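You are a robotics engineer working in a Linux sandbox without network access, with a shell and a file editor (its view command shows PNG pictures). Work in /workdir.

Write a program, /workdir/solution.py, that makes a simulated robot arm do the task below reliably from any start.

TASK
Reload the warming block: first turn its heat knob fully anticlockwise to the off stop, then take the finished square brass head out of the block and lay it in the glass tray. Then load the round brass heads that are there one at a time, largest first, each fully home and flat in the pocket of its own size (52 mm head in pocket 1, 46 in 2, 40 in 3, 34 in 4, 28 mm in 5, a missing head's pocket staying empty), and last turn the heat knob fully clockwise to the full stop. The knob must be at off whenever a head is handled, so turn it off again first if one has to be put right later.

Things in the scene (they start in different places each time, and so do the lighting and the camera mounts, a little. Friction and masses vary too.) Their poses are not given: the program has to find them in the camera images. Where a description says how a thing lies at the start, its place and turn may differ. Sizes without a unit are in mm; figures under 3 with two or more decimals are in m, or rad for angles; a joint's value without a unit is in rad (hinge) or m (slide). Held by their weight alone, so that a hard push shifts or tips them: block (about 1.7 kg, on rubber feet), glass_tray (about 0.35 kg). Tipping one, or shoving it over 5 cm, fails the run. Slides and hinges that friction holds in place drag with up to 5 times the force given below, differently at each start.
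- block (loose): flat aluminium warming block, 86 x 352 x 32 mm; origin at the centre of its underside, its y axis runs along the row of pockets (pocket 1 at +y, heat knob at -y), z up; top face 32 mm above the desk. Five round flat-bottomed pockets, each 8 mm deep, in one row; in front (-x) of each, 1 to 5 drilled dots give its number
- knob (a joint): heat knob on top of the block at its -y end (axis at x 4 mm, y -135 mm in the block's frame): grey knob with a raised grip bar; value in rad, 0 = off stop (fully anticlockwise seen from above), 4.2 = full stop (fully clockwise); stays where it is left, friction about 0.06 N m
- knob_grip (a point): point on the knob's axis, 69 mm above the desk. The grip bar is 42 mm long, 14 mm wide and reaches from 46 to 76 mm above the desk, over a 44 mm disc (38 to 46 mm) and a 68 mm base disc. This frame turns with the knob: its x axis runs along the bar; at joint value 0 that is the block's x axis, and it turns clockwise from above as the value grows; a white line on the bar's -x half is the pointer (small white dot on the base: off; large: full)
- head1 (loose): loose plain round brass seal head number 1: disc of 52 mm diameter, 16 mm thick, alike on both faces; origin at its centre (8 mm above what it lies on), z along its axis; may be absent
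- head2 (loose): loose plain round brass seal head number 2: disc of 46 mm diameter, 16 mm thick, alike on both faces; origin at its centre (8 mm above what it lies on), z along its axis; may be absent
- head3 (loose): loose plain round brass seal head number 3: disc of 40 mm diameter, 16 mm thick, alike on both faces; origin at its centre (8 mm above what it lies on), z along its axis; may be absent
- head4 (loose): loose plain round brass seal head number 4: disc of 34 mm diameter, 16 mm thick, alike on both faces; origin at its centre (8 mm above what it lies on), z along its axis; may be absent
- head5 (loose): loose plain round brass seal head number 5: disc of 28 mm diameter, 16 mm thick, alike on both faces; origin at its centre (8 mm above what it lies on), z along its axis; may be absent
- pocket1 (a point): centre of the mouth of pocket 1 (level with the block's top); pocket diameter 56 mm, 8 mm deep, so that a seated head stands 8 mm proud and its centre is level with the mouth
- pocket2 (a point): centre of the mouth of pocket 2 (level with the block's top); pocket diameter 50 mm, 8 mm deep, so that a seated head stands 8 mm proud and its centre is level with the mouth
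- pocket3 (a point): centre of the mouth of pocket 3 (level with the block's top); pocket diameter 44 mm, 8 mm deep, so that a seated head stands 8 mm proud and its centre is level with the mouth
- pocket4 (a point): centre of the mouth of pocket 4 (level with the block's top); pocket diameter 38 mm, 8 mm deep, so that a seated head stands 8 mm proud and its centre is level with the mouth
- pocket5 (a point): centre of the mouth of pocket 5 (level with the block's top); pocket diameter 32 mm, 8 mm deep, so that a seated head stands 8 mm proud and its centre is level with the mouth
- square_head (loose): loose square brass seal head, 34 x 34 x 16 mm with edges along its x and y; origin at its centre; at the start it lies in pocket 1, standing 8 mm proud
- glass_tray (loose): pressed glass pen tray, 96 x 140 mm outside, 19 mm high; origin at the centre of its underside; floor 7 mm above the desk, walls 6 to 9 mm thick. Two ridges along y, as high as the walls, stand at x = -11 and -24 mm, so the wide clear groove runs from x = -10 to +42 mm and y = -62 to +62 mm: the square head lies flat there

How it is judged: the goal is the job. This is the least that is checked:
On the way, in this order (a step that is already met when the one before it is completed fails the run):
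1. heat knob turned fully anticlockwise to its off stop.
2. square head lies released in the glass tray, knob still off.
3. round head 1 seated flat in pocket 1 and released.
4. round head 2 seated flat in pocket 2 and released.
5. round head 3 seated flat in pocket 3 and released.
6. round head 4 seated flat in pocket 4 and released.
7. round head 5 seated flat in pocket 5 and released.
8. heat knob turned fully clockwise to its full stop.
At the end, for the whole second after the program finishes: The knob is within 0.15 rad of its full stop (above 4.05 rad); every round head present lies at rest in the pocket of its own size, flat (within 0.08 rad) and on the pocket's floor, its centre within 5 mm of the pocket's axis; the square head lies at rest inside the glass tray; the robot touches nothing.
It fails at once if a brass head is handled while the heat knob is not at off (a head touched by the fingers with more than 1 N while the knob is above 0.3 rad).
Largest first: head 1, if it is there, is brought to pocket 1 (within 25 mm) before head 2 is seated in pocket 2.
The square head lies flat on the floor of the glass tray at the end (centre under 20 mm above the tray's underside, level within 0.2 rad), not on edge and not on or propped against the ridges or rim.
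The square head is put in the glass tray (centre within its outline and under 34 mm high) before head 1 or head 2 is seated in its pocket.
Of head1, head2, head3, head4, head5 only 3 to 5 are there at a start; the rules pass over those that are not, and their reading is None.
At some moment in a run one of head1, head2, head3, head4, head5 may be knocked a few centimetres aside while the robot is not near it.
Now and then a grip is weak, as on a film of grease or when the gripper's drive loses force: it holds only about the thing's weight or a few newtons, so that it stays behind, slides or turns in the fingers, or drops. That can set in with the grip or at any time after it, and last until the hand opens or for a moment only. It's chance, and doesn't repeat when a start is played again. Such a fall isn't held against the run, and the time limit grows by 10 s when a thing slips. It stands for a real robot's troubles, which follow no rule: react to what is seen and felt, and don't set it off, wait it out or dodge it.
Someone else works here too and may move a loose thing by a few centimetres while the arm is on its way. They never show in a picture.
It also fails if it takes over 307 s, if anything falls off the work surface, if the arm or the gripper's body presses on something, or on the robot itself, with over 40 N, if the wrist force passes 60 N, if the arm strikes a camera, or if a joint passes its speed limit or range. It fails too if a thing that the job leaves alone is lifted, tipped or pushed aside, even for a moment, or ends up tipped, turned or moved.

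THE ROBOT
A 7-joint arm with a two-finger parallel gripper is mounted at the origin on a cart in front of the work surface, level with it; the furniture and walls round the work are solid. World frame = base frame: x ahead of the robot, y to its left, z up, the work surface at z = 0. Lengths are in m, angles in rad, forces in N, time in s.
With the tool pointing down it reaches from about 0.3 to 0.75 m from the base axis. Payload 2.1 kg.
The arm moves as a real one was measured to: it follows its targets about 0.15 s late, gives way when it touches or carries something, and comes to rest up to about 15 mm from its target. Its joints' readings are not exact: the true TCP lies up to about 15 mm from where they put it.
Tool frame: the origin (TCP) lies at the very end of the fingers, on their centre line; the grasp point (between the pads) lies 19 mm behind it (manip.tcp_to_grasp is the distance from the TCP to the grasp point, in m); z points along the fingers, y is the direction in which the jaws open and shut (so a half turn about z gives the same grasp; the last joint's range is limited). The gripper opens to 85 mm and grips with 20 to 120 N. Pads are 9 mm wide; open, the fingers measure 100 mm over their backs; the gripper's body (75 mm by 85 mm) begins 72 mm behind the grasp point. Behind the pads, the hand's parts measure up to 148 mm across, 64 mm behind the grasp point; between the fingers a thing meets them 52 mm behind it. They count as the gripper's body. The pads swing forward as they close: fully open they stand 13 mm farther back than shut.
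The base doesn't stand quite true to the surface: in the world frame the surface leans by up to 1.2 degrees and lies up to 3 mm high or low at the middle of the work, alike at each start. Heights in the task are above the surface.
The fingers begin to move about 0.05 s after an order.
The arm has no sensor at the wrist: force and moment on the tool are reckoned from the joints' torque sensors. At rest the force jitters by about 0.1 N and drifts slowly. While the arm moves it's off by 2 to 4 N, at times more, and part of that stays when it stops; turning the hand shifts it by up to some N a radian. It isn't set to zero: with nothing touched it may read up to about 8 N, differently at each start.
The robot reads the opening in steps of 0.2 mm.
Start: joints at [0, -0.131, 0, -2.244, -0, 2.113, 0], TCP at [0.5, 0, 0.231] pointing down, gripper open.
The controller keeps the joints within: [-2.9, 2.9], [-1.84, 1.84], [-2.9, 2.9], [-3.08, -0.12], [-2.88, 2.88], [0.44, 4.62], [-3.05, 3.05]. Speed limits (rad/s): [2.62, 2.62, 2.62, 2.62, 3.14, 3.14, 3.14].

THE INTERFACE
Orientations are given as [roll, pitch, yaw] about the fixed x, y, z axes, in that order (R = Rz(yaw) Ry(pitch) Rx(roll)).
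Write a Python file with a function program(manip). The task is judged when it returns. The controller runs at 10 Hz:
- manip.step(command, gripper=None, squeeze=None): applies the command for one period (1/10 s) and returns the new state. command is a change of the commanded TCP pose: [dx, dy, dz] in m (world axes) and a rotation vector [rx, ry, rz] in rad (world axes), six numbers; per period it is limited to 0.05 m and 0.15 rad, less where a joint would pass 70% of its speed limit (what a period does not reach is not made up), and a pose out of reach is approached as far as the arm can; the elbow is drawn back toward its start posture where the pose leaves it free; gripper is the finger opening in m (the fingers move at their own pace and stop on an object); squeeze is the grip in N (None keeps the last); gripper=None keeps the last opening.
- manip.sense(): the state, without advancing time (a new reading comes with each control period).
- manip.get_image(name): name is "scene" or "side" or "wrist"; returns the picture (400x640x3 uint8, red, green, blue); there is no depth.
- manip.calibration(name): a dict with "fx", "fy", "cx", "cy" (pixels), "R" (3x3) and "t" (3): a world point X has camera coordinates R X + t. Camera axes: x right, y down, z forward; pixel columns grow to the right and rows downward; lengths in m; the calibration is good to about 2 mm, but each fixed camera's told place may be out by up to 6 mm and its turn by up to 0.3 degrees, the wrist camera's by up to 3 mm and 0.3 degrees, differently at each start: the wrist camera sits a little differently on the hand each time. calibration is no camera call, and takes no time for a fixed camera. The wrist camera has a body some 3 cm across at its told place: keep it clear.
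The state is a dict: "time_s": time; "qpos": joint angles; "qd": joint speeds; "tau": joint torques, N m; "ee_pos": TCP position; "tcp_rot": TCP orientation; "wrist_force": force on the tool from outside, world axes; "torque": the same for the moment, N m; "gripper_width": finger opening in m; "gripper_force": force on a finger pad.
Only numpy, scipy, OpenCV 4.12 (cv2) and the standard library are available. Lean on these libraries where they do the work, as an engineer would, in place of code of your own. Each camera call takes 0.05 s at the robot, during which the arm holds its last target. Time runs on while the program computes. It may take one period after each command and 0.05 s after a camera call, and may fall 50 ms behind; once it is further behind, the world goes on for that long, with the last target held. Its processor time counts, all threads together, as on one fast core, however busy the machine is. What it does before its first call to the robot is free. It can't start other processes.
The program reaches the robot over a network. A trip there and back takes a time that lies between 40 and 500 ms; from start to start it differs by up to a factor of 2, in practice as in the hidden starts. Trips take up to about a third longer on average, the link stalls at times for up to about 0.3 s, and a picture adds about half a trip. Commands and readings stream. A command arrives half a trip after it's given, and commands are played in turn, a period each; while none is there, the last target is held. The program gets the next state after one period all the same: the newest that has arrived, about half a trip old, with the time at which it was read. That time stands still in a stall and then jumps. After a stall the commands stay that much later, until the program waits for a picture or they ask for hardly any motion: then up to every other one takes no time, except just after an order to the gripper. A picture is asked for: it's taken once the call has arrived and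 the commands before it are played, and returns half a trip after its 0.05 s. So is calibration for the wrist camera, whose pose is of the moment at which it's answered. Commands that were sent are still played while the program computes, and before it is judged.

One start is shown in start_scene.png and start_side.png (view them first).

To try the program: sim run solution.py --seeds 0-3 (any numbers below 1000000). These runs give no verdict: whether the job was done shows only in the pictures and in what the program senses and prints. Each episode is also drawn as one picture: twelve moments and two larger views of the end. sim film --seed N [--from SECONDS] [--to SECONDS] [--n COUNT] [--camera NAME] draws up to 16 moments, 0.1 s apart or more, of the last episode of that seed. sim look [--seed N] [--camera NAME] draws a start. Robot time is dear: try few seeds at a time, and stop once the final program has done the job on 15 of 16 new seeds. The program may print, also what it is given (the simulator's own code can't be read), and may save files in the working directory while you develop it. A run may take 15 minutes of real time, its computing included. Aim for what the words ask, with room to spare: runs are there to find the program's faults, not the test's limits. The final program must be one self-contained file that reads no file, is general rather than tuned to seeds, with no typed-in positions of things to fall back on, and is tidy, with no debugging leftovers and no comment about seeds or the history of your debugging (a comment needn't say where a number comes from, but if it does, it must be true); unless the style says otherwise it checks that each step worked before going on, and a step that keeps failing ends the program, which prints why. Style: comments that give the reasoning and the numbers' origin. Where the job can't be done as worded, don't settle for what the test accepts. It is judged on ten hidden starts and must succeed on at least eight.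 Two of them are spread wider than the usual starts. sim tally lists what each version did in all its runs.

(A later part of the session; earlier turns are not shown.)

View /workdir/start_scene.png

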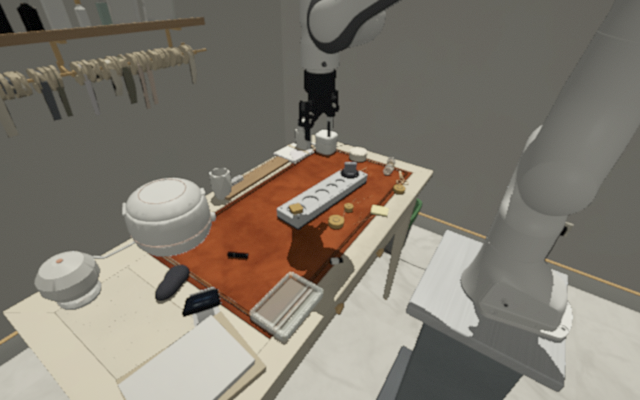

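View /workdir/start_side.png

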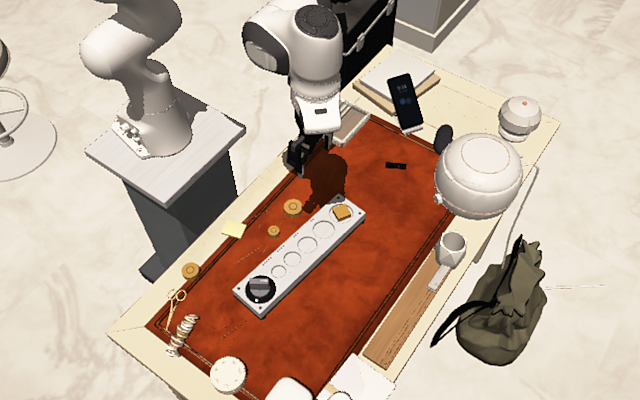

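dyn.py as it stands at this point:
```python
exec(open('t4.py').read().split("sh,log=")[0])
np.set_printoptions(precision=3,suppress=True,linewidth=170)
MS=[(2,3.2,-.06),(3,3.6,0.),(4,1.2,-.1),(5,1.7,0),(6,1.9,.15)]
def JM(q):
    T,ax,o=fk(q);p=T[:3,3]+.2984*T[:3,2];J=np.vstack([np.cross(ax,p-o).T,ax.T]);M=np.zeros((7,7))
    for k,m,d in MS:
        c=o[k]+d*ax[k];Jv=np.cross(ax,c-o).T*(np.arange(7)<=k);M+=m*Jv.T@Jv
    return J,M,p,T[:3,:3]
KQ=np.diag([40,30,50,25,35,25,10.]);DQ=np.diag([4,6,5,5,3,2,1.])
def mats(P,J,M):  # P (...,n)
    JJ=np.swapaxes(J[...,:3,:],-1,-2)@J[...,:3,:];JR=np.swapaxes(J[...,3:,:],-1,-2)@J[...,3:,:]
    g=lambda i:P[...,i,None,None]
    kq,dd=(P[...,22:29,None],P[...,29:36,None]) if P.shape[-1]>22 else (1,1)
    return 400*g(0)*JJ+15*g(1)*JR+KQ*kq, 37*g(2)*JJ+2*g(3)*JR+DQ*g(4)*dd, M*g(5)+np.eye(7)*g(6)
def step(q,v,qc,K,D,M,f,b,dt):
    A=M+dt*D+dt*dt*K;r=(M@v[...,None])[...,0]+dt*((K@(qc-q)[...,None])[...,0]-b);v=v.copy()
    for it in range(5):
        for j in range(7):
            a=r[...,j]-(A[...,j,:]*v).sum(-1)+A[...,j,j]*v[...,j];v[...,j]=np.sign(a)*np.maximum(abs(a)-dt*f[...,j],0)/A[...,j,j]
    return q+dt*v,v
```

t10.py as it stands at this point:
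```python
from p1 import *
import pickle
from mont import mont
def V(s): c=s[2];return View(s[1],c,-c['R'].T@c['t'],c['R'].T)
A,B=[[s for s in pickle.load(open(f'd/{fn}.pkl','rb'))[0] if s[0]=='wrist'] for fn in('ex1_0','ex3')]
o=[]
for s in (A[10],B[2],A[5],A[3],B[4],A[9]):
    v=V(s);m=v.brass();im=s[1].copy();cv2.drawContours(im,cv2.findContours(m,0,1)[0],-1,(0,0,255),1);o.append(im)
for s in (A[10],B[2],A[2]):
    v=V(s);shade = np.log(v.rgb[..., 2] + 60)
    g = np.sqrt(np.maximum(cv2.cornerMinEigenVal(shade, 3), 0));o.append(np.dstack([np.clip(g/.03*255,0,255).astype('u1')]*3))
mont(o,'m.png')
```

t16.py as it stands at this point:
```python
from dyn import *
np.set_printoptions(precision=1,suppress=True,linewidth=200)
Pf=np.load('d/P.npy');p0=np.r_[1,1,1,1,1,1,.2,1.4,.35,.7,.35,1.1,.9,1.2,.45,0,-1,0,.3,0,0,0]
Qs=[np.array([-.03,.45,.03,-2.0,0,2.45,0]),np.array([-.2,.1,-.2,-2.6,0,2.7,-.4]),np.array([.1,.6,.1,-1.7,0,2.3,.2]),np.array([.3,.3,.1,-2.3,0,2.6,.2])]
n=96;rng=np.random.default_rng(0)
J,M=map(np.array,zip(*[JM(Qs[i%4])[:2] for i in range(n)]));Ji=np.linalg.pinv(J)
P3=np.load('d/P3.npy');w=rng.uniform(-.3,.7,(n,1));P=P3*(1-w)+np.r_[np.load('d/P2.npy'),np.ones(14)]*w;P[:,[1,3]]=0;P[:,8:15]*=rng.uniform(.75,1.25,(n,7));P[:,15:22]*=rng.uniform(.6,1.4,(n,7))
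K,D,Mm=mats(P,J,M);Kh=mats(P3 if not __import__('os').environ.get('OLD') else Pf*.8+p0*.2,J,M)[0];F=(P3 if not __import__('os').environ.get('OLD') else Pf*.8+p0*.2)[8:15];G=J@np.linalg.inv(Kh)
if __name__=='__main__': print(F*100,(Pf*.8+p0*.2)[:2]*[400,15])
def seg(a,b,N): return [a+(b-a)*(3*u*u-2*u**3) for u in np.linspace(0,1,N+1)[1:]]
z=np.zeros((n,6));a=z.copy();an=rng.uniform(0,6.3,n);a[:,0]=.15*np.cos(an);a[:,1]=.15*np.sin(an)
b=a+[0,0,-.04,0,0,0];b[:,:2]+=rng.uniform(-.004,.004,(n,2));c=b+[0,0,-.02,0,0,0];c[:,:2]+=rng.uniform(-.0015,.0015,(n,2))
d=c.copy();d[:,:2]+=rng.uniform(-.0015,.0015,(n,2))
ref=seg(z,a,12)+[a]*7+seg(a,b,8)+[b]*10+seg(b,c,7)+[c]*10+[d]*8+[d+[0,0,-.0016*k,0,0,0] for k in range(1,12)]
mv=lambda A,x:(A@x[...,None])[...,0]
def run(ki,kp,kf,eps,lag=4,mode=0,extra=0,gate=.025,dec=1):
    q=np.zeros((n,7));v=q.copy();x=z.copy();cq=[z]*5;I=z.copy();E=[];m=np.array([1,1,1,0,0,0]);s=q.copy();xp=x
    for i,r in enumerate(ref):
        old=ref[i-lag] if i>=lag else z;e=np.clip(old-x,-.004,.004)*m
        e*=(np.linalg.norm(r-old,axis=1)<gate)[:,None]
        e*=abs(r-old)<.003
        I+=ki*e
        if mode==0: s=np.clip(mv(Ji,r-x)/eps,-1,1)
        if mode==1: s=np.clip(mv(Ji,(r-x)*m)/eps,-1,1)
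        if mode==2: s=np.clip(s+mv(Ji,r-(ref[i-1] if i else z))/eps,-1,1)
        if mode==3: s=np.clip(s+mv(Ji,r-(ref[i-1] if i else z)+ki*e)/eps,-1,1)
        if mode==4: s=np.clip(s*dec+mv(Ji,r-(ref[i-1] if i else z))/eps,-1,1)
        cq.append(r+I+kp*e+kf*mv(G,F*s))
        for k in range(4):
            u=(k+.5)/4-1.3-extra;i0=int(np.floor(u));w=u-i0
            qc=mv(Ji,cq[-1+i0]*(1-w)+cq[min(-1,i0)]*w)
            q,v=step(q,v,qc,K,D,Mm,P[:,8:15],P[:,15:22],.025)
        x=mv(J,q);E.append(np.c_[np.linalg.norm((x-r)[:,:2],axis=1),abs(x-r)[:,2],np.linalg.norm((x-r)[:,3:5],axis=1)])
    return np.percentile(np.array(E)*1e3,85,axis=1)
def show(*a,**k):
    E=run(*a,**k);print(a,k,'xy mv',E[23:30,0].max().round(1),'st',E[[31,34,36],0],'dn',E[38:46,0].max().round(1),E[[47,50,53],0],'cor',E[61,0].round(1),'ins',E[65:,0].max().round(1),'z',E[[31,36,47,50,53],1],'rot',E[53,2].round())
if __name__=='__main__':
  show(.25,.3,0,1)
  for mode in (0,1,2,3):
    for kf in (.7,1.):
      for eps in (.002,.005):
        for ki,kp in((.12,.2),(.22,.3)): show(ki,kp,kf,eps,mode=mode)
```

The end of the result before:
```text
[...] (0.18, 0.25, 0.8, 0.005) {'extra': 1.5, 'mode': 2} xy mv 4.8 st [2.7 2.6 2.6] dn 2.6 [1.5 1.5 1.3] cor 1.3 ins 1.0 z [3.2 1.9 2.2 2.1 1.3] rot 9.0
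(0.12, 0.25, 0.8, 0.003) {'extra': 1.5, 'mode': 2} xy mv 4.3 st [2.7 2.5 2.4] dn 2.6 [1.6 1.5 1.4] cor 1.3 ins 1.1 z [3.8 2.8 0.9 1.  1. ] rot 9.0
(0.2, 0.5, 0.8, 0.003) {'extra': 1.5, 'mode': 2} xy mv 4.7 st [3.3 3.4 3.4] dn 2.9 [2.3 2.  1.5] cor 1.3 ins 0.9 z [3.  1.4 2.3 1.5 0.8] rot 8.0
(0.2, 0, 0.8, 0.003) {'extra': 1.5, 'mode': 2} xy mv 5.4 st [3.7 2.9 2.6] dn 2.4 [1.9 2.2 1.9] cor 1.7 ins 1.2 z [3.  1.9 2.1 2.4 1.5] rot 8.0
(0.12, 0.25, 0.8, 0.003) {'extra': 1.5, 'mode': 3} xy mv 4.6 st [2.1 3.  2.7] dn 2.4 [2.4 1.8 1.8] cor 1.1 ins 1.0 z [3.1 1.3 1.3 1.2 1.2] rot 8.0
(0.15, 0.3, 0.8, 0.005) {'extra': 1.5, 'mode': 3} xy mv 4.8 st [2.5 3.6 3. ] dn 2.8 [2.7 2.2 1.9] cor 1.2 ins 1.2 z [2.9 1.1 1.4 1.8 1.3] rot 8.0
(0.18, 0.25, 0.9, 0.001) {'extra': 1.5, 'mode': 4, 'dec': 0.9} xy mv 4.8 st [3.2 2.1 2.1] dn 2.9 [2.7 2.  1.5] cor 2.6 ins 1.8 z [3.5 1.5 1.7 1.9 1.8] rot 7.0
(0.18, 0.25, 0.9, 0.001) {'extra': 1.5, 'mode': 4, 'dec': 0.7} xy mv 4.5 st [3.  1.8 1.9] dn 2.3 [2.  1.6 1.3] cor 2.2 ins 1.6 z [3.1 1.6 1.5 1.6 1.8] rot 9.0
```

```bash
cd /workdir; cat solution.py > ex4.py; cat >> ex4.py <<'E'

np.set_printoptions(precision=1,suppress=True,linewidth=200)
class A2(Arm):
    s=np.zeros(7);prev=None
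    def correction(self,turn):
        ki,kp,kf,eps,mode,dec=self.cfg
        due=self.recent[0]
        steady=(np.abs(self.goal-due)<0.003)&(np.linalg.norm(self.goal-due)<0.025)
        error=np.clip(due-self.position,-.004,.004)*steady
        if self.fresh: self.trim=np.clip(self.trim+ki*error,-.018,.018)
        J=jacobian(self.state['qpos'],self.position);Ji=np.linalg.pinv(J)
        p=self.prev or (self.goal,turn);self.prev=(self.goal,turn)
        if mode==0: self.s=np.clip(Ji@np.r_[self.goal-self.position,(turn*self.rotation.inv()).as_rotvec()]/eps,-1,1)
        else: self.s=np.clip(self.s*dec+Ji@np.r_[self.goal-p[0],(turn*p[1].inv()).as_rotvec()]/eps,-1,1)
        K=160*J[:3].T@J[:3]+np.diag([16,24,17,24,43,24,14.])
        return J@np.linalg.solve(K,kf*self.s*[.19,.37,.35,.55,.86,.95,.38])+np.r_[self.trim+kp*error,0,0,0]
    def tick(self,*a,**k):
        Arm.tick(self,*a,**k);e=(self.position-self.goal)*1e3;self.E.append([np.hypot(*e[:2]),e[2],(self.rotation*Arm.DOWN.inv()).magnitude()*1e3]);self.log.append((self.sent[0],self.sent[1].as_rotvec(),self.state))
def program(m):
    a=A2(m);a.log=[]
    for cfg in [(.25,.3,0,1,2,1),(.18,.25,.7,.005,2,1),(.18,.25,.8,.001,2,.7),(.15,.1,.5,.008,0,1),(.12,.25,.7,.005,2,1),(.15,.25,.8,.002,2,.88)]:
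        a.cfg=cfg;print(cfg)
        for p in ([.45,.18,.17],[.62,-.02,.17]):
            a.E=[];p=np.array(p)
            def w(n):
                for i in range(n): a.tick(a.goal,0)
            a.move(p,0);w(7);i0=len(a.E)
            a.move(p+[.003,-.002,-.045],speed=.12);i1=len(a.E);w(12);i2=len(a.E)
            q=a.goal+[-.001,.001,0]
            for k in range(12): a.tick(q-[0,0,.0016*k],0)
            w(4);E=np.array(a.E)
            print('  trav',E[i0-3:i0,0],'desc max %.1f'%E[i0+3:i1+2,0].max(),'xy',E[i1+1:i2:2,0],'z',E[i1+1:i2:2,1],'creep',E[i2+3::2,0],'z %.1f rot %.0f'%(E[-1,1],E[i2,2]))
    import pickle;pickle.dump(a.log,open('d/ex4.pkl','wb'))
E
sim run ex4.py --seeds 6
```

```text
seed 6: ran (70.93 s)
  peaks (forces smoothed over 0.04 s; joint_speed as a share of its limit): {'wrist_N': 2.31, 'joint_speed': 0.21}; upsets: ['head1 knocked at 19.8 s']
  printed:
    (0.25, 0.3, 0, 1, 2, 1)
      trav [3.5 3.5 4. ] desc max 4.3 xy [3.  3.5 2.8 2.4 2.7 2.9] z [10.4 -2.6 -3.4 -3.5 -3.5 -3.2] creep [4.  1.8 2.9 5.9 6.6 5.6 4.4] z 6.7 rot 20
      trav [7.4 7.1 7.8] desc max 8.0 xy [7.2 4.8 3.1 2.8 1.8 0.2] z [15.4  0.8  0.1 -0.   0.   0.4] creep [3.1 3.2 2.4 1.5 0.7 0.5 0.9] z 1.2 rot 18
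    (0.18, 0.25, 0.7, 0.005, 2, 1)
      trav [6.2 6.1 6.2] desc max 9.0 xy [8.3 7.7 4.7 4.1 3.6 1.6] z [13.6  8.1 -2.6 -2.4 -2.2 -0.7] creep [2.1 1.5 0.5 0.9 0.6 0.6 0.8] z 4.1 rot 7
      trav [9.1 8.3 8. ] desc max 4.2 xy [3.2 1.2 0.4 0.3 0.9 1.2] z [ 9.9 -2.7 -3.4 -3.4 -3.4 -3.4] creep [2.9 3.5 2.6 1.1 2.6 3.4 2.9] z 5.1 rot 5
    (0.18, 0.25, 0.8, 0.001, 2, 0.7)
      trav [2.8 2.6 2.7] desc max 7.2 xy [5.9 4.1 3.  1.9 1.3 3. ] z [11.9 -3.2 -3.6 -2.7 -0.4  1. ] creep [4.2 2.9 2.4 3.5 3.5 2.4 1.7] z 0.8 rot 8
      trav [7.8 7.8 6. ] desc max 4.1 xy [2.6 0.5 0.7 1.6 2.8 3.6] z [10.7 -3.  -3.3 -3.2 -1.6 -0.7] creep [4.8 3.6 0.6 2.1 3.3 3.7 3.3] z 3.1 rot 5
    (0.15, 0.1, 0.5, 0.008, 0, 1)
      trav [5.2 4.5 4. ] desc max 8.3 xy [7.9 6.2 5.  4.  2.6 1.4] z [14.4  0.8 -0.6  0.1  1.1  1.8] creep [1.1 0.4 0.3 0.5 0.6 0.9 1. ] z 0.9 rot 4
      trav [7.6 6.7 6.3] desc max 5.1 xy [3.9 3.2 0.6 0.4 0.8 1.7] z [11.   6.3 -2.5 -2.5 -2.4 -1.6] creep [2.9 3.3 2.4 1.5 1.9 2.  1.6] z 2.7 rot 6
    (0.12, 0.25, 0.7, 0.005, 2, 1)
      trav [5.  4.9 4.9] desc max 7.3 xy [6.4 4.3 3.  2.6 2.2 1.2] z [12.6 -1.5 -2.7 -2.5 -2.4 -1.7] creep [1.3 1.  0.6 0.9 0.5 0.7 0.7] z 2.7 rot 5
      trav [8.8 7.8 7.4] desc max 3.4 xy [2.8 2.  1.4 0.8 1.  1.1] z [10.1 -2.4 -3.  -3.1 -3.1 -3.2] creep [2.  2.5 1.6 1.3 2.  2.  1.4] z 3.1 rot 5
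    (0.15, 0.25, 0.8, 0.002, 2, 0.88)
      trav [3.3 3.1 3.1] desc max 7.4 xy [6.1 4.1 3.3 3.1 0.5 1.5] z [11.9 -2.5 -3.6 -3.4 -1.4  0.1] creep [3.9 3.1 1.2 2.3 2.5 1.8 1. ] z 2.1 rot 7
      trav [7.9 6.7 6.2] desc max 4.8 xy [3.2 1.2 0.6 1.2 1.9 3. ] z [ 9.8 -2.7 -3.8 -3.9 -2.5 -1.3] creep [4.5 4.8 1.4 1.6 2.7 3.4 2.9] z 3.4 rot 6
seed 6 drawn, picture: /workdir/pics/film_7_6.png
1 run
```

```bash
cd /workdir; cat > t20.py <<'E'
from dyn import *
import dyn
from scipy.optimize import least_squares
Dn=Rot.from_euler('x',np.pi);sets=[]
for fn in('ex2','ex3'):
    lg=pickle.load(open(f'd/{fn}.pkl','rb'))[1];sets.append(([(l[0][:3],Rot.from_rotvec(l[0][3:])*Dn) for l in lg],[l[1] for l in lg],5,lambda s:s['wrist_force'][2]<4))
lg=pickle.load(open('d/ex4.pkl','rb'));sets.append(([(l[0],Rot.from_rotvec(l[1])) for l in lg],[l[2] for l in lg],5,lambda s:1))
N=14;segs=[];src=[]
for n,(C,S,i,ok) in enumerate(sets):
    while i<len(S)-N-1:
        t=[S[k]['time_s'] for k in range(i-3,i+N+1)]
        if np.abs(np.diff(t)-.1).max()>.035 or not all(map(ok,S[i-2:i+N])) or max(abs(s['qd']).max() for s in S[i:i+N])>.3: i+=1;continue
        qc=[S[k]['qpos']+dq(S[k],*C[k]) for k in range(i-4,i+N)]
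        segs.append((qc,[s['qpos'] for s in S[i:i+N+1]],S[i]['qd'],*JM(S[i+N//2]['qpos'])[:2],S[i+N//2]['tau']));i+=N//2;src.append(n)
QC,Q,V0,J,M,TAU=map(np.array,zip(*segs));src=np.array(src);print(np.bincount(src))
def mats2(P,J,M):
    d=P[...,22,None,None];Z=np.array([[0,-1,0],[1,0,0],[0,0,0.]])  # point d above the TCP
    Jv=J[...,:3,:]-d*(Z@J[...,3:,:]);JJ=np.swapaxes(Jv,-1,-2)@Jv;JR=np.swapaxes(J[...,3:,:],-1,-2)@J[...,3:,:];g=lambda i:P[...,i,None,None]
    return 400*g(0)*JJ+15*g(1)*JR+KQ, 37*g(2)*JJ+2*g(3)*JR+DQ*g(4), M*g(5)+np.eye(7)*g(6)
def res(P):
    P=P[:,None];K,D,Mm=mats2(P,J,M);q=np.tile(Q[:,0],(len(P),1,1));v=np.tile(V0,(len(P),1,1));R=[]
    dl=P[...,7]+np.where(src>0,P[...,23],0);f=P[...,8:15]*(1+P[...,24:25]*(src>0)[:,None]);ar=np.arange(len(src))
    for k in range(N):
        for s in range(5):
            u=np.clip(4+k+(s+.5)/5-dl,0,N+3-1e-6);i=u.astype(int);w=(u-i)[...,None]
            q,v=step(q,v,QC[ar,i]*(1-w)+QC[ar,i+1]*w,K,D,Mm,f,P[...,15:22],.02)
        R.append((J@(q-Q[:,k+1])[...,None])[...,0]*[1e3,1e3,1e3,200,200,100])
    return np.stack(R,2)
if __name__=='__main__':
  p0=np.r_[1,1,1,1,1,1,.2,1.2,.5,1,.5,1,.6,.6,.45,0,-1,0,.3,0,0,0,.19,0,0];n=25
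  def jac(p):
    R=res(np.vstack([p+np.eye(n)*.02,p-np.eye(n)*.02])).reshape(2*n,-1);return np.vstack([((R[:n]-R[n:])/.04).T,np.eye(n)*2])
  rms=lambda p:[np.mean(abs(res(p[None])[0,src==k]),(0,1)).round(2) for k in range(3)]
  r=least_squares(lambda p:np.r_[res(p[None]).ravel(),(p-p0)*2],p0,jac,loss='soft_l1',f_scale=.5,max_nfev=40,bounds=(np.r_[[0]*15,[-9]*10],9));p=r.x
  print(r.cost,p[:8],p[8:15],p[15:22],p[22:],'\n',rms(p));np.save('d/P4.npy',p)
  C,S=sets[2][:2]
  for i in range(60,125): print(i,((S[i]['ee_pos']-C[i-2][0])*1e3).round(1),(dq(S[i],*C[i-2])*1e3).round(0),(S[i]['qd']*100).round(0))
E
time python3 t20.py
```

```text
[31 20 45]
720.9387533852579 [1.263 0.714 0.998 1.126 1.035 1.227 0.201 0.532] [0.42  1.071 0.476 0.842 0.861 1.025 0.512] [ 0.068 -0.891 -0.167  0.279 -0.017 -0.067  0.02 ] [ 0.161  2.59  -0.153] 
 [array([0.25, 0.26, 0.34, 0.02, 0.12, 0.05]), array([1.07, 0.56, 1.  , 0.32, 0.35, 0.27]), array([0.45, 0.48, 0.58, 0.33, 0.22, 0.12])]
60 [-27.2  25.   -7.8] [-32.  22. -32.  52. -14. -21. -54.] [ -0.   4. -15.   8.  -3.  -0.  -0.]
61 [-31.7  32.4  -9.9] [-42.  30. -40.  69.  -9. -39. -87.] [ -3.   3. -20.  14.  -2.   0. -14.]
62 [-34.8  39.2 -10.8] [ -49.   40.  -46.   89.   -5.  -60. -109.] [-13.   5. -19.  19.  -0.  -0. -28.]
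63 [-33.9  41.2 -10.8] [ -50.   52.  -45.  108.    1.  -82. -117.] [-20.  10. -19.  25.   0.  -4. -37.]
64 [-34.7  42.  -11.4] [ -51.   62.  -44.  126.    6.  -97. -122.] [-22.  15. -18.  34.  -0. -16. -40.]
65 [-36.5  43.4 -12. ] [ -53.   73.  -42.  143.   12. -106. -126.] [-23.  18. -17.  41.  -0. -21. -40.]
66 [-34.9  40.6 -11. ] [ -50.   81.  -36.  150.   18. -108. -121.] [-24.  22. -15.  47.  -0. -24. -40.]
67 [-33.5  38.  -10.1] [ -49.   86.  -31.  156.   24. -109. -116.] [-24.  25. -13.  51.  -0. -26. -38.]
68 [-33.6  37.  -10. ] [ -50.   92.  -27.  165.   30. -111. -115.] [-24.  27. -11.  53.  -0. -26. -36.]
69 [-27.6  28.4  -7.9] [ -43.   86.  -17.  152.   34. -104.  -99.] [-23.  29.  -8.  54.  -0. -26. -31.]
70 [-22.8  21.9  -6.4] [-37.  79. -10. 139.  36. -97. -86.] [-21.  29.  -5.  51.   2. -25. -27.]
71 [-17.7  15.8  -5. ] [-31.  68.  -5. 120.  34. -89. -72.] [-19.  27.  -2.  47.   3. -23. -23.]
72 [-9.4  6.7 -2.7] [-21.  48.   1.  86.  29. -72. -51.] [-15.  22.  -0.  39.   3. -19. -17.]
73 [-2.7 -0.4 -1.1] [-12.  29.   5.  54.  24. -57. -36.] [ -9.  17.  -0.  27.   2. -14. -10.]
74 [ 0.9 -3.7 -2.2] [ -8.  16.   7.  37.  22. -50. -28.] [-3. 10.  0. 15.  0. -8. -4.]
75 [ 0.6 -1.8 -2.7] [-10.  14.   6.  35.  22. -47. -31.] [ 0.  3.  1.  4.  0. -3.  0.]
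76 [ 2.5 -2.  -2.5] [-10.   8.   6.  25.  21. -42. -29.] [-0.  0.  1.  2.  0. -3.  0.]
77 [ 4.7 -3.9 -1.3] [ -7.   3.   6.  14.  20. -36. -26.] [-3. -0.  1.  3. -0. -2. -1.]
78 [ 5.7 -5.5 -1.3] [ -5.  -1.   7.  10.  19. -34. -23.] [-4.  0.  3. -0.  0. -1. -0.]
79 [ 6.1 -4.8 -1.7] [ -5.  -4.   6.   5.  17. -31. -21.] [-2. -0.  5. -0. -0. -1. -0.]
80 [ 6.7 -3.6  1.1] [ -5.  -3.   5.  -1.  16. -23. -20.] [-1. -0.  4.  0. -0. -1.  0.]
81 [ 7.1 -3.2  7.2] [ -5.   3.   5. -10.  16.  -7. -18.] [-2. -0.  3.  0.  0. -1. -0.]
82 [ 7.1 -2.6 15.7] [ -5.  12.   5. -21.  16.  13. -18.] [-3. -0.  3. -2.  0.  0.  0.]
83 [ 2.4 -0.9 21.7] [ -7.  27.   4. -17.  17.  32. -20.] [-3.  3.  4. -7.  0.  0. -0.]
84 [-2.2 -0.1 23.9] [ -8.  35.   4. -15.  17.  50. -21.] [-3.  9.  3. -7.  0.  0.  0.]
85 [-5.7 -0.2 21. ] [ -8.  32.   4. -13.  17.  59. -21.] [-4. 16.  3. -3.  0. 11.  0.]
86 [-5.4 -1.1 13.5] [ -7.  20.   5. -12.  16.  49. -21.] [-4. 17.  3. -1. -0. 17. -0.]
87 [-5.8  0.1  4.6] [ -9.   9.   5.  -4.  15.  31. -24.] [-3. 14.  3. -0.  0. 13.  0.]
88 [-6.2  0.8 -1.2] [-10.   2.   4.   2.  15.  18. -25.] [-2.  5.  2.  0.  0.  6.  0.]
89 [-6.5  0.6  0.2] [-10.   6.   5.   5.  14.  18. -25.] [-3. -0.  1.  0.  0.  3. -0.]
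90 [-6.8 -0.4  1.4] [ -9.  10.   5.   8.  14.  17. -25.] [-4.  0.  2. -0.  0.  2.  0.]
91 [-7.6 -0.7  0.7] [ -8.  12.   6.  13.  13.  13. -25.] [-3.  0.  3.  0.  0.  1.  0.]
92 [-8.2 -0.7  0.2] [ -8.  13.   5.  17.  12.   9. -25.] [-2.  1.  2.  0.  0.  1. -0.]
93 [-8.4 -1.   0.1] [ -7.  14.   5.  19.  11.   8. -23.] [-2.  1.  2.  1.  0.  0. -0.]
94 [-8.4 -1.4  0.4] [ -6.  15.   6.  20.  10.   7. -22.] [-2.  1.  2.  2. -0.  0.  0.]
95 [-8.  -1.5  0.7] [ -6.  16.   5.  20.   9.   6. -21.] [-2.  1.  2.  2. -0.  0. -0.]
96 [-7.8 -1.2  0.6] [ -6.  16.   5.  20.   9.   5. -21.] [-1.  2.  2.  2. -0.  0. -0.]
97 [-7.5 -0.9  0.5] [ -5.  15.   5.  19.   8.   5. -20.] [-1.  2.  2.  2.  0. -0. -0.]
98 [-6.4 -0.5  0.6] [ -5.  12.   4.  15.   7.   6. -19.] [-1.  1.  2.  2.  0. -0.  0.]
99 [-4.7 -1.2  0.7] [ -4.   8.   4.   8.   6.   8. -17.] [-1.  1.  2.  1.  0. -0. -0.]
100 [-4.3 -0.8  2.1] [ -4.   9.   4.   6.   6.  11. -17.] [-1.  0.  2. -0. -0. -0.  0.]
101 [-3.6  0.1  3.5] [ -5.   9.   3.   2.   6.  16. -17.] [-1.  0.  2.  0.  0.  0. -0.]
102 [-3.1  0.9  4.6] [ -5.   8.   3.  -2.   5.  20. -18.] [-1.  2.  1. -0.  0.  0.  0.]
103 [-2.5  0.5  4.8] [ -5.   5.   3.  -8.   5.  25. -17.] [-2.  3.  1.  0. -0.  0. -0.]
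104 [-2.   0.6  5.7] [ -5.   4.   3. -12.   5.  29. -18.] [-2.  3.  1.  0.  0. -0. -0.]
105 [-1.9  0.6  4.6] [ -4.   0.   3. -16.   4.  32. -18.] [-1.  3.  1.  0. -0.  1. -0.]
106 [-1.5  0.8  4.7] [ -4.  -1.   3. -19.   3.  35. -18.] [-1.  2.  1. -1.  0.  2. -0.]
107 [-1.4  0.7  4.7] [ -4.  -2.   3. -20.   3.  36. -18.] [-1.  1.  1. -2. -0.  4.  0.]
108 [-1.7  0.3  4.7] [ -4.  -1.   3. -19.   3.  36. -18.] [-2.  1.  1. -3. -0.  4.  0.]
109 [-1.9  0.2  4.7] [ -4.  -0.   3. -18.   2.  36. -18.] [-1.  1.  1. -3. -0.  4.  0.]
110 [-2.1  0.2  4.7] [ -3.   0.   3. -17.   2.  35. -17.] [-1.  1.  1. -3. -0.  4. -0.]
111 [-2.4  0.2  3.2] [ -3.  -1.   3. -15.   1.  31. -17.] [-1.  2.  1. -2. -0.  4. -0.]
112 [-2.8  0.1  1.7] [ -3.  -2.   3. -12.   1.  28. -16.] [-1.  2.  1. -2. -0.  3.  0.]
113 [-3.   0.2  2.2] [ -3.  -1.   3. -11.   1.  28. -16.] [-1.  1.  1.  0.  0.  1. -0.]
114 [-3.1  0.4  2.7] [ -3.   1.   2. -11.   1.  28. -16.] [-1.  0.  1. -0.  0.  1. -0.]
115 [-0.6 -2.1  1. ] [  3. -15.   1. -33.  -1.  44.  -0.] [-1.  1.  1.  0. -0.  1. -0.]
116 [ 3.7 -9.  -1.3] [ 14. -36.   3. -60.  -7.  58.  17.] [-0.  1.  1. -1.  0.  4. -0.]
117 [ 12.5 -18.2  -5.5] [ 27. -64.   6. -92. -16.  58.  33.] [ 0. -0.  3. -6. -0. 11. -0.]
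118 [ 23.  -25.5 -11.6] [  39.  -98.    6. -126.  -22.   53.   57.] [  0.  -6.  11. -14.  -0.  10.   0.]
119 [ 31.4 -30.8 -16.5] [  49. -127.    7. -156.  -26.   55.   79.] [  9. -19.  10. -24.  -3.   4.  14.]
120 [ 39.2 -36.4 -19.4] [  56. -151.   11. -184.  -27.   60.   96.] [ 16. -30.   9. -34.  -4.   1.  23.]
121 [ 43.5 -38.4 -19.7] [  59. -161.   15. -194.  -27.   63.  106.] [ 20. -40.  10. -43.  -4.   0.  30.]
122 [ 59.6 -57.2 -25.5] [  81. -211.   25. -253.  -31.   72.  140.] [ 20. -40.  10. -43.  -4.   0.  30.]
123 [ 42.7 -36.7 -17.5] [  54. -151.   24. -173.  -24.   55.  112.] [ 23. -47.  14. -49.  -2.   1.  37.]
124 [ 44.1 -39.  -18. ] [  56. -152.   31. -168.  -21.   50.  120.] [ 23. -47.  15. -48.  -1.   0.  39.]

real	0m24.672s
user	0m35.345s
sys	0m0.206s
```

```bash
cd /workdir; python3 - <<'E'
s=open('t16.py').read()
i=s.index("P3=np.load");j=s.index("def seg")
s=s[:i]+'''src=open('t20.py').read();exec(src[src.index('def mats2'):src.index('def res')])
P3=np.load('d/P4.npy');P=np.tile(P3,(n,1));P[:,8:15]*=rng.uniform(.7,1.2,(n,7));P[:,15:22]*=rng.uniform(.6,1.4,(n,7));P[:,:2]*=rng.uniform(.85,1.15,(n,2))
K,D,Mm=mats2(P,J,M);Ph=P3.copy();Ph[[0,1,22]]=1.25,.75,.16;Kh=mats2(Ph,J,M)[0];F=np.array([.4,1.0,.45,.8,.8,.95,.5]);G=J@np.linalg.inv(Kh)
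import os
if os.environ.get('OLD'): Pf=np.load('d/P.npy');Kh=mats(Pf*.8+p0*.2,J,M)[0];F=(Pf*.8+p0*.2)[8:15];G=J@np.linalg.inv(Kh)
'''+s[j:]
s=s.replace("-1.3-extra","-.7-extra").replace("cq=[z]*5","cq=[z]*7")
open('t16.py','w').write(s)
E
OLD=1 python3 -c "
from t16 import *
show(.18,.25,.9,.003)"
python3 -c "
from t16 import *
for ex in (0,2.5):
  for m,a in [(0,(.25,.3,0,.006)),(0,(.18,.25,.6,.006)),(0,(.18,.25,.8,.003)),(0,(.18,.25,.8,.006)),(0,(.12,.1,.8,.004)),(0,(.2,0,.7,.003)),(2,(.18,.25,.6,.002)),(2,(.18,.25,.8,.002)),(2,(.18,.25,.8,.005)),(2,(.12,.25,.8,.003)),(3,(.12,.25,.8,.003)),(3,(.15,.3,.7,.005))]: show(*a,extra=ex,mode=m,lag=3)
  for d in (.9,.7): show(.18,.25,.9,.001,extra=ex,mode=4,dec=d,lag=3)
" | sed "s/'//g"
```

```text
(0.18, 0.25, 0.9, 0.003) {} xy mv 3.4 st [1.4 1.3 1.2] dn 2.0 [1.1 1.  0.9] cor 0.8 ins 1.2 z [0.7 0.7 0.7 0.7 0.6] rot 5.0
(0.25, 0.3, 0, 0.006) {extra: 0, mode: 0, lag: 3} xy mv 8.9 st [1.9 1.  0.7] dn 1.5 [1.2 1.1 1.1] cor 1.7 ins 1.4 z [2.4 0.6 0.7 0.7 0.6] rot 23.0
(0.18, 0.25, 0.6, 0.006) {extra: 0, mode: 0, lag: 3} xy mv 4.8 st [1.5 1.2 1.1] dn 1.6 [0.7 0.6 0.5] cor 1.0 ins 0.6 z [0.8 0.7 1.2 1.2 1.2] rot 10.0
(0.18, 0.25, 0.8, 0.003) {extra: 0, mode: 0, lag: 3} xy mv 3.1 st [1.3 1.1 1. ] dn 1.3 [0.6 0.6 0.5] cor 0.8 ins 0.7 z [0.7 0.5 0.9 0.9 1. ] rot 7.0
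(0.18, 0.25, 0.8, 0.006) {extra: 0, mode: 0, lag: 3} xy mv 3.1 st [1.2 1.1 1. ] dn 1.4 [0.8 0.6 0.6] cor 0.9 ins 0.7 z [0.8 0.7 1.2 1.2 1.2] rot 7.0
(0.12, 0.1, 0.8, 0.004) {extra: 0, mode: 0, lag: 3} xy mv 3.0 st [1.4 1.2 1.1] dn 1.5 [0.9 0.8 0.7] cor 0.9 ins 0.8 z [1.1 0.9 0.8 0.8 0.7] rot 7.0
(0.2, 0, 0.7, 0.003) {extra: 0, mode: 0, lag: 3} xy mv 4.0 st [1.4 1.3 1.2] dn 1.4 [0.7 0.6 0.5] cor 1.1 ins 0.7 z [0.6 0.5 1.2 1.1 1.1] rot 8.0
(0.18, 0.25, 0.6, 0.002) {extra: 0, mode: 2, lag: 3} xy mv 4.7 st [1.5 1.4 1.3] dn 1.6 [0.9 0.9 0.8] cor 1.1 ins 0.7 z [2.  1.1 2.  1.5 0.8] rot 11.0
(0.18, 0.25, 0.8, 0.002) {extra: 0, mode: 2, lag: 3} xy mv 3.1 st [1.7 1.7 1.8] dn 1.6 [1.1 1.  0.9] cor 0.9 ins 0.6 z [2.8 1.5 2.2 1.5 0.8] rot 8.0
(0.18, 0.25, 0.8, 0.005) {extra: 0, mode: 2, lag: 3} xy mv 2.9 st [1.7 1.7 1.7] dn 1.6 [1.1 1.  0.8] cor 0.8 ins 0.6 z [2.8 1.5 2.1 1.5 0.8] rot 8.0
(0.12, 0.25, 0.8, 0.003) {extra: 0, mode: 2, lag: 3} xy mv 2.9 st [1.7 1.6 1.6] dn 1.5 [0.7 0.7 0.7] cor 0.9 ins 0.6 z [2.8 2.2 1.3 1.3 1.2] rot 8.0
(0.12, 0.25, 0.8, 0.003) {extra: 0, mode: 3, lag: 3} xy mv 3.5 st [1.6 1.8 1.6] dn 1.7 [0.9 0.7 0.5] cor 0.6 ins 0.7 z [2.2 0.8 0.9 1.  0.9] rot 8.0
(0.15, 0.3, 0.7, 0.005) {extra: 0, mode: 3, lag: 3} xy mv 4.3 st [1.5 1.5 1.6] dn 1.7 [0.9 0.6 0.6] cor 0.7 ins 0.6 z [2.  0.9 1.3 1.3 1. ] rot 10.0
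(0.18, 0.25, 0.9, 0.001) {extra: 0, mode: 4, dec: 0.9, lag: 3} xy mv 3.3 st [1.5 1.8 2. ] dn 1.7 [1.7 1.5 1.4] cor 1.2 ins 1.0 z [2.7 1.3 1.9 2.  1.8] rot 7.0
(0.18, 0.25, 0.9, 0.001) {extra: 0, mode: 4, dec: 0.7, lag: 3} xy mv 3.5 st [1.5 1.6 1.6] dn 1.4 [1.3 1.2 1.1] cor 1.2 ins 1.0 z [1.8 1.1 1.7 1.8 1.8] rot 7.0
(0.25, 0.3, 0, 0.006) {extra: 2.5, mode: 0, lag: 3} xy mv 11.3 st [8.5 5.7 3.2] dn 2.4 [1.1 1.1 1.9] cor 3.2 ins 4.2 z [4.  0.7 2.1 2.8 2.5] rot 23.0
(0.18, 0.25, 0.6, 0.006) {extra: 2.5, mode: 0, lag: 3} xy mv 5.8 st [3.  1.5 1.4] dn 1.9 [1.2 1.  0.8] cor 1.7 ins 1.4 z [1.9 1.1 1.1 1.4 1.3] rot 10.0
(0.18, 0.25, 0.8, 0.003) {extra: 2.5, mode: 0, lag: 3} xy mv 4.8 st [1.9 2.  1.8] dn 2.3 [1.7 1.1 1. ] cor 1.3 ins 1.3 z [2.3 1.3 0.8 1.3 1.1] rot 7.0
(0.18, 0.25, 0.8, 0.006) {extra: 2.5, mode: 0, lag: 3} xy mv 4.8 st [2.1 2.  1.9] dn 2.2 [1.6 1.2 0.9] cor 1.5 ins 1.4 z [2.3 1.3 0.8 1.3 1.1] rot 7.0
(0.12, 0.1, 0.8, 0.004) {extra: 2.5, mode: 0, lag: 3} xy mv 4.1 st [1.6 1.5 1.6] dn 1.8 [1.3 1.1 0.9] cor 1.3 ins 1.1 z [2.8 1.5 1.  1.1 0.9] rot 7.0
(0.2, 0, 0.7, 0.003) {extra: 2.5, mode: 0, lag: 3} xy mv 5.2 st [3.  1.9 1.6] dn 1.6 [1.1 1.  0.8] cor 1.9 ins 1.8 z [1.7 0.9 1.6 1.8 1.6] rot 9.0
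(0.18, 0.25, 0.6, 0.002) {extra: 2.5, mode: 2, lag: 3} xy mv 5.2 st [3.9 2.7 2. ] dn 1.9 [1.3 1.3 1.3] cor 2.1 ins 2.0 z [2.  1.2 0.9 1.5 1.4] rot 11.0
(0.18, 0.25, 0.8, 0.002) {extra: 2.5, mode: 2, lag: 3} xy mv 4.2 st [3.3 2.7 2.3] dn 2.1 [1.7 1.7 1.6] cor 2.0 ins 1.7 z [2.5 2.1 0.8 1.2 1.2] rot 8.0
(0.18, 0.25, 0.8, 0.005) {extra: 2.5, mode: 2, lag: 3} xy mv 4.0 st [3.4 2.7 2.4] dn 2.2 [1.3 1.3 1.3] cor 1.8 ins 1.6 z [2.5 2.2 0.8 1.3 1.2] rot 8.0
(0.12, 0.25, 0.8, 0.003) {extra: 2.5, mode: 2, lag: 3} xy mv 3.6 st [2.3 2.  1.9] dn 2.1 [1.2 1.1 1. ] cor 1.8 ins 1.2 z [3.  2.8 0.5 1.  1. ] rot 8.0
(0.12, 0.25, 0.8, 0.003) {extra: 2.5, mode: 3, lag: 3} xy mv 4.5 st [1.9 2.  2.2] dn 2.5 [2.2 1.4 1.7] cor 1.4 ins 1.6 z [3.  2.2 0.9 1.3 1. ] rot 8.0
(0.15, 0.3, 0.7, 0.005) {extra: 2.5, mode: 3, lag: 3} xy mv 5.5 st [2.9 1.9 2.3] dn 2.7 [2.5 1.7 1.3] cor 1.6 ins 1.9 z [2.5 1.8 0.9 1.5 1.3] rot 10.0
(0.18, 0.25, 0.9, 0.001) {extra: 2.5, mode: 4, dec: 0.9, lag: 3} xy mv 4.1 st [3.6 2.3 1.8] dn 1.8 [1.7 1.6 1.6] cor 2.2 ins 1.7 z [2.5 2.  1.1 1.2 1. ] rot 7.0
(0.18, 0.25, 0.9, 0.001) {extra: 2.5, mode: 4, dec: 0.7, lag: 3} xy mv 4.0 st [3.5 2.1 1.6] dn 1.6 [1.1 1.  1.2] cor 2.1 ins 1.6 z [2.1 1.7 1.4 1.1 1.1] rot 7.0
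```

```bash
cd /workdir; OLD=1 python3 -c "
from t16 import *
show(.18,.25,.9,.003,extra=1);show(.18,.25,.9,.003,extra=2)"
cat > t21.py <<'E'
from t16 import *
import itertools
R=[]
for m,ki,kp,kf,eps,lag in itertools.product((0,2),(.08,.13,.2),(0,.3),(.55,.7,.85),(.003,.008),(4,)):
    sc=[]
    for ex in (1,3):
        E=run(ki,kp,kf,eps,lag=lag,mode=m,extra=ex);sc.append(np.r_[E[23:30,0].max(),E[31:37,0].mean(),E[46:54,0].mean(),E[61,0],E[65:,0].max(),E[47:54,1].mean()])
    R.append(((sc[0]*2+sc[1])@[.3,1,1,1,2,.7],(m,ki,kp,kf,eps),sc))
for r in sorted(R,key=lambda r:r[0])[:14]:print(round(r[0],1),*r[1:])
print(sorted([r for r in R if r[1][0]==2],key=lambda r:r[0])[0])
E
python3 t21.py
```

```text
(0.18, 0.25, 0.9, 0.003) {'extra': 1} xy mv 4.5 st [2.8 1.8 1.6] dn 2.7 [1.7 1.7 1.2] cor 1.0 ins 1.6 z [1.1 1.5 1.3 1.3 0.9] rot 5.0
(0.18, 0.25, 0.9, 0.003) {'extra': 2} xy mv 5.6 st [2.5 4.  2.6] dn 3.6 [1.3 2.6 2.1] cor 1.8 ins 2.4 z [2.1 1.7 2.2 1.5 1.5] rot 6.0
21.0 (0, 0.13, 0, 0.85, 0.003) [array([3.5, 1.4, 0.9, 1. , 0.9, 0.8]), array([4.2, 1.5, 1.2, 1.3, 1. , 0.8])]
21.4 (2, 0.08, 0.3, 0.85, 0.008) [array([3.1, 1.5, 0.8, 1.1, 1. , 0.6]), array([3.8, 1.7, 1. , 1.3, 1.1, 1. ])]
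21.5 (2, 0.13, 0.3, 0.85, 0.008) [array([3.3, 1.5, 0.9, 1. , 0.7, 1.4]), array([3.9, 1.8, 1.1, 1.4, 1. , 0.6])]
21.6 (0, 0.13, 0.3, 0.85, 0.003) [array([3.4, 1.3, 0.9, 0.9, 1. , 0.8]), array([4.6, 1.8, 1.4, 1.1, 1. , 0.7])]
21.6 (0, 0.08, 0, 0.85, 0.003) [array([3.2, 1.3, 1. , 1. , 0.9, 0.8]), array([3.9, 1.5, 1.2, 1.2, 1. , 1.2])]
22.2 (2, 0.08, 0.3, 0.85, 0.003) [array([2.9, 1.8, 0.9, 1. , 0.9, 0.6]), array([3.8, 1.8, 1.1, 1.4, 1.2, 1. ])]
22.3 (0, 0.08, 0.3, 0.85, 0.003) [array([3.3, 1.2, 1. , 0.9, 1.1, 0.9]), array([4.3, 1.7, 1.3, 1. , 1.2, 1.3])]
22.3 (2, 0.08, 0.3, 0.7, 0.003) [array([3.8, 1.6, 1. , 1. , 0.9, 0.6]), array([4. , 1.9, 1.1, 1.3, 1. , 1. ])]
22.3 (2, 0.13, 0.3, 0.7, 0.008) [array([3.7, 1.5, 0.8, 1.1, 0.8, 1.3]), array([4.4, 2. , 1.1, 1.3, 1.1, 0.6])]
22.4 (2, 0.08, 0.3, 0.7, 0.008) [array([3.6, 1.4, 1. , 1.1, 1. , 0.5]), array([4.3, 1.9, 1.2, 1.3, 1.1, 1. ])]
22.5 (0, 0.13, 0.3, 0.7, 0.008) [array([4.1, 1.5, 0.9, 1. , 1. , 1. ]), array([4.7, 1.7, 1.2, 1.2, 1. , 0.7])]
22.7 (0, 0.13, 0, 0.85, 0.008) [array([3.3, 1.6, 0.9, 1.2, 1. , 1.1]), array([3.9, 1.6, 1. , 1.4, 1.1, 0.7])]
23.0 (2, 0.08, 0, 0.85, 0.003) [array([3. , 1.9, 1. , 1.2, 0.9, 0.6]), array([3.8, 1.9, 1. , 1.4, 1.2, 1. ])]
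23.0 (2, 0.13, 0.3, 0.85, 0.003) [array([3.2, 1.9, 0.9, 1.1, 0.7, 1.4]), array([3.8, 2. , 1.1, 1.6, 1.1, 0.5])]
(np.float64(21.423196733573796), (2, 0.08, 0.3, 0.85, 0.008), [array([3.1, 1.5, 0.8, 1.1, 1. , 0.6]), array([3.8, 1.7, 1. , 1.3, 1.1, 1. ])])
```

```bash
cd /workdir; python3 - <<'E'
s=open('ex4.py').read()
s=s.replace("K=160*J[:3].T@J[:3]+np.diag([16,24,17,24,43,24,14.])","Jw=jacobian(self.state['qpos'],self.position+UP*.16);K=Jw.T@np.diag([500]*3+[11]*3)@Jw+np.diag([40,30,50,25,35,25,10.])")
s=s.replace("[.19,.37,.35,.55,.86,.95,.38]","[.4,1.0,.45,.8,.8,.95,.5]")
i=s.index("for cfg in [");j=s.index("\n",i)
s=s[:i]+"for cfg in [(.13,0,.8,.003,0,1),(.13,.3,.85,.008,2,1),(.13,.2,.62,.005,0,1),(.11,.3,.7,.005,2,1)]:"+s[j:]
s=s.replace("w(7);i0","w(7);a.snap();i0").replace("w(12);i2","w(12);a.snap();i2").replace("ex4.pkl","ex5.pkl")
open('ex5.py','w').write(s)
E
sim run ex5.py --seeds 6
```

```text
seed 6: ran (51.39 s)
  peaks (forces smoothed over 0.04 s; joint_speed as a share of its limit): {'wrist_N': 2.3, 'joint_speed': 0.21}; upsets: ['head1 knocked at 20.0 s']
  printed:
    (0.13, 0, 0.8, 0.003, 0, 1)
      trav [3.4 1.6 0.8] desc max 3.5 xy [1.5 0.9 1.3 1.4 1.2 1.2] z [-2.1 -3.6 -1.   1.4  1.5  1.5] creep [0.9 1.9 1.5 0.9 0.6 0.6 0.4] z -0.6 rot 4
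      trav [2.1 2.  1.9] desc max 4.5 xy [1.7 0.9 2.  2.1 1.9 1.8] z [-2.4 -1.7 -0.2  0.1  0.1  0. ] creep [0.6 2.2 2.5 1.8 1.2 0.8 0.7] z 0.8 rot 5
    (0.13, 0.3, 0.85, 0.008, 2, 1)
      trav [2.9 2.4 2. ] desc max 5.4 xy [3.  1.9 1.6 1.1 0.5 0.5] z [-2.2 -2.9 -2.9 -2.6 -2.  -1.6] creep [1.1 1.2 0.5 1.2 1.3 0.7 0.4] z 3.1 rot 5
      trav [3.8 3.2 2.5] desc max 2.9 xy [0.8 0.3 0.6 0.6 0.7 0.9] z [-1.7 -2.2 -2.2 -2.3 -2.3 -1.8] creep [2.2 1.1 1.2 1.8 1.4 0.8 0.6] z 3.0 rot 8
    (0.13, 0.2, 0.62, 0.005, 0, 1)
      trav [1.1 2.8 2.9] desc max 4.1 xy [2.2 1.2 0.8 0.5 0.4 0.5] z [-1.3 -2.  -0.6  1.   1.   1. ] creep [0.7 1.2 1.1 0.4 0.4 0.3 0.2] z 0.6 rot 5
      trav [2.9 2.6 2.7] desc max 5.5 xy [2.5 1.3 1.  1.1 1.1 1.2] z [-1.8 -1.8 -0.4 -0.3 -0.3 -0.4] creep [1.7 0.9 1.9 1.9 1.5 1.1 0.7] z 1.5 rot 4
    (0.11, 0.3, 0.7, 0.005, 2, 1)
      trav [3.4 3.  2.3] desc max 5.2 xy [2.8 1.8 1.6 1.4 1.  0.4] z [-1.5 -2.5 -2.4 -2.4 -2.1 -1.5] creep [0.8 0.7 0.6 0.8 0.4 0.2 0.2] z 2.6 rot 3
      trav [4.5 3.7 3.4] desc max 3.7 xy [1.1 0.1 0.5 0.4 0.5 0.6] z [-1.2 -1.8 -1.8 -1.8 -1.9 -1.9] creep [1.9 1.2 1.1 1.4 1.  0.6 0.6] z 2.6 rot 6
seed 6 drawn, picture: /workdir/pics/film_8_6.png
1 run
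```

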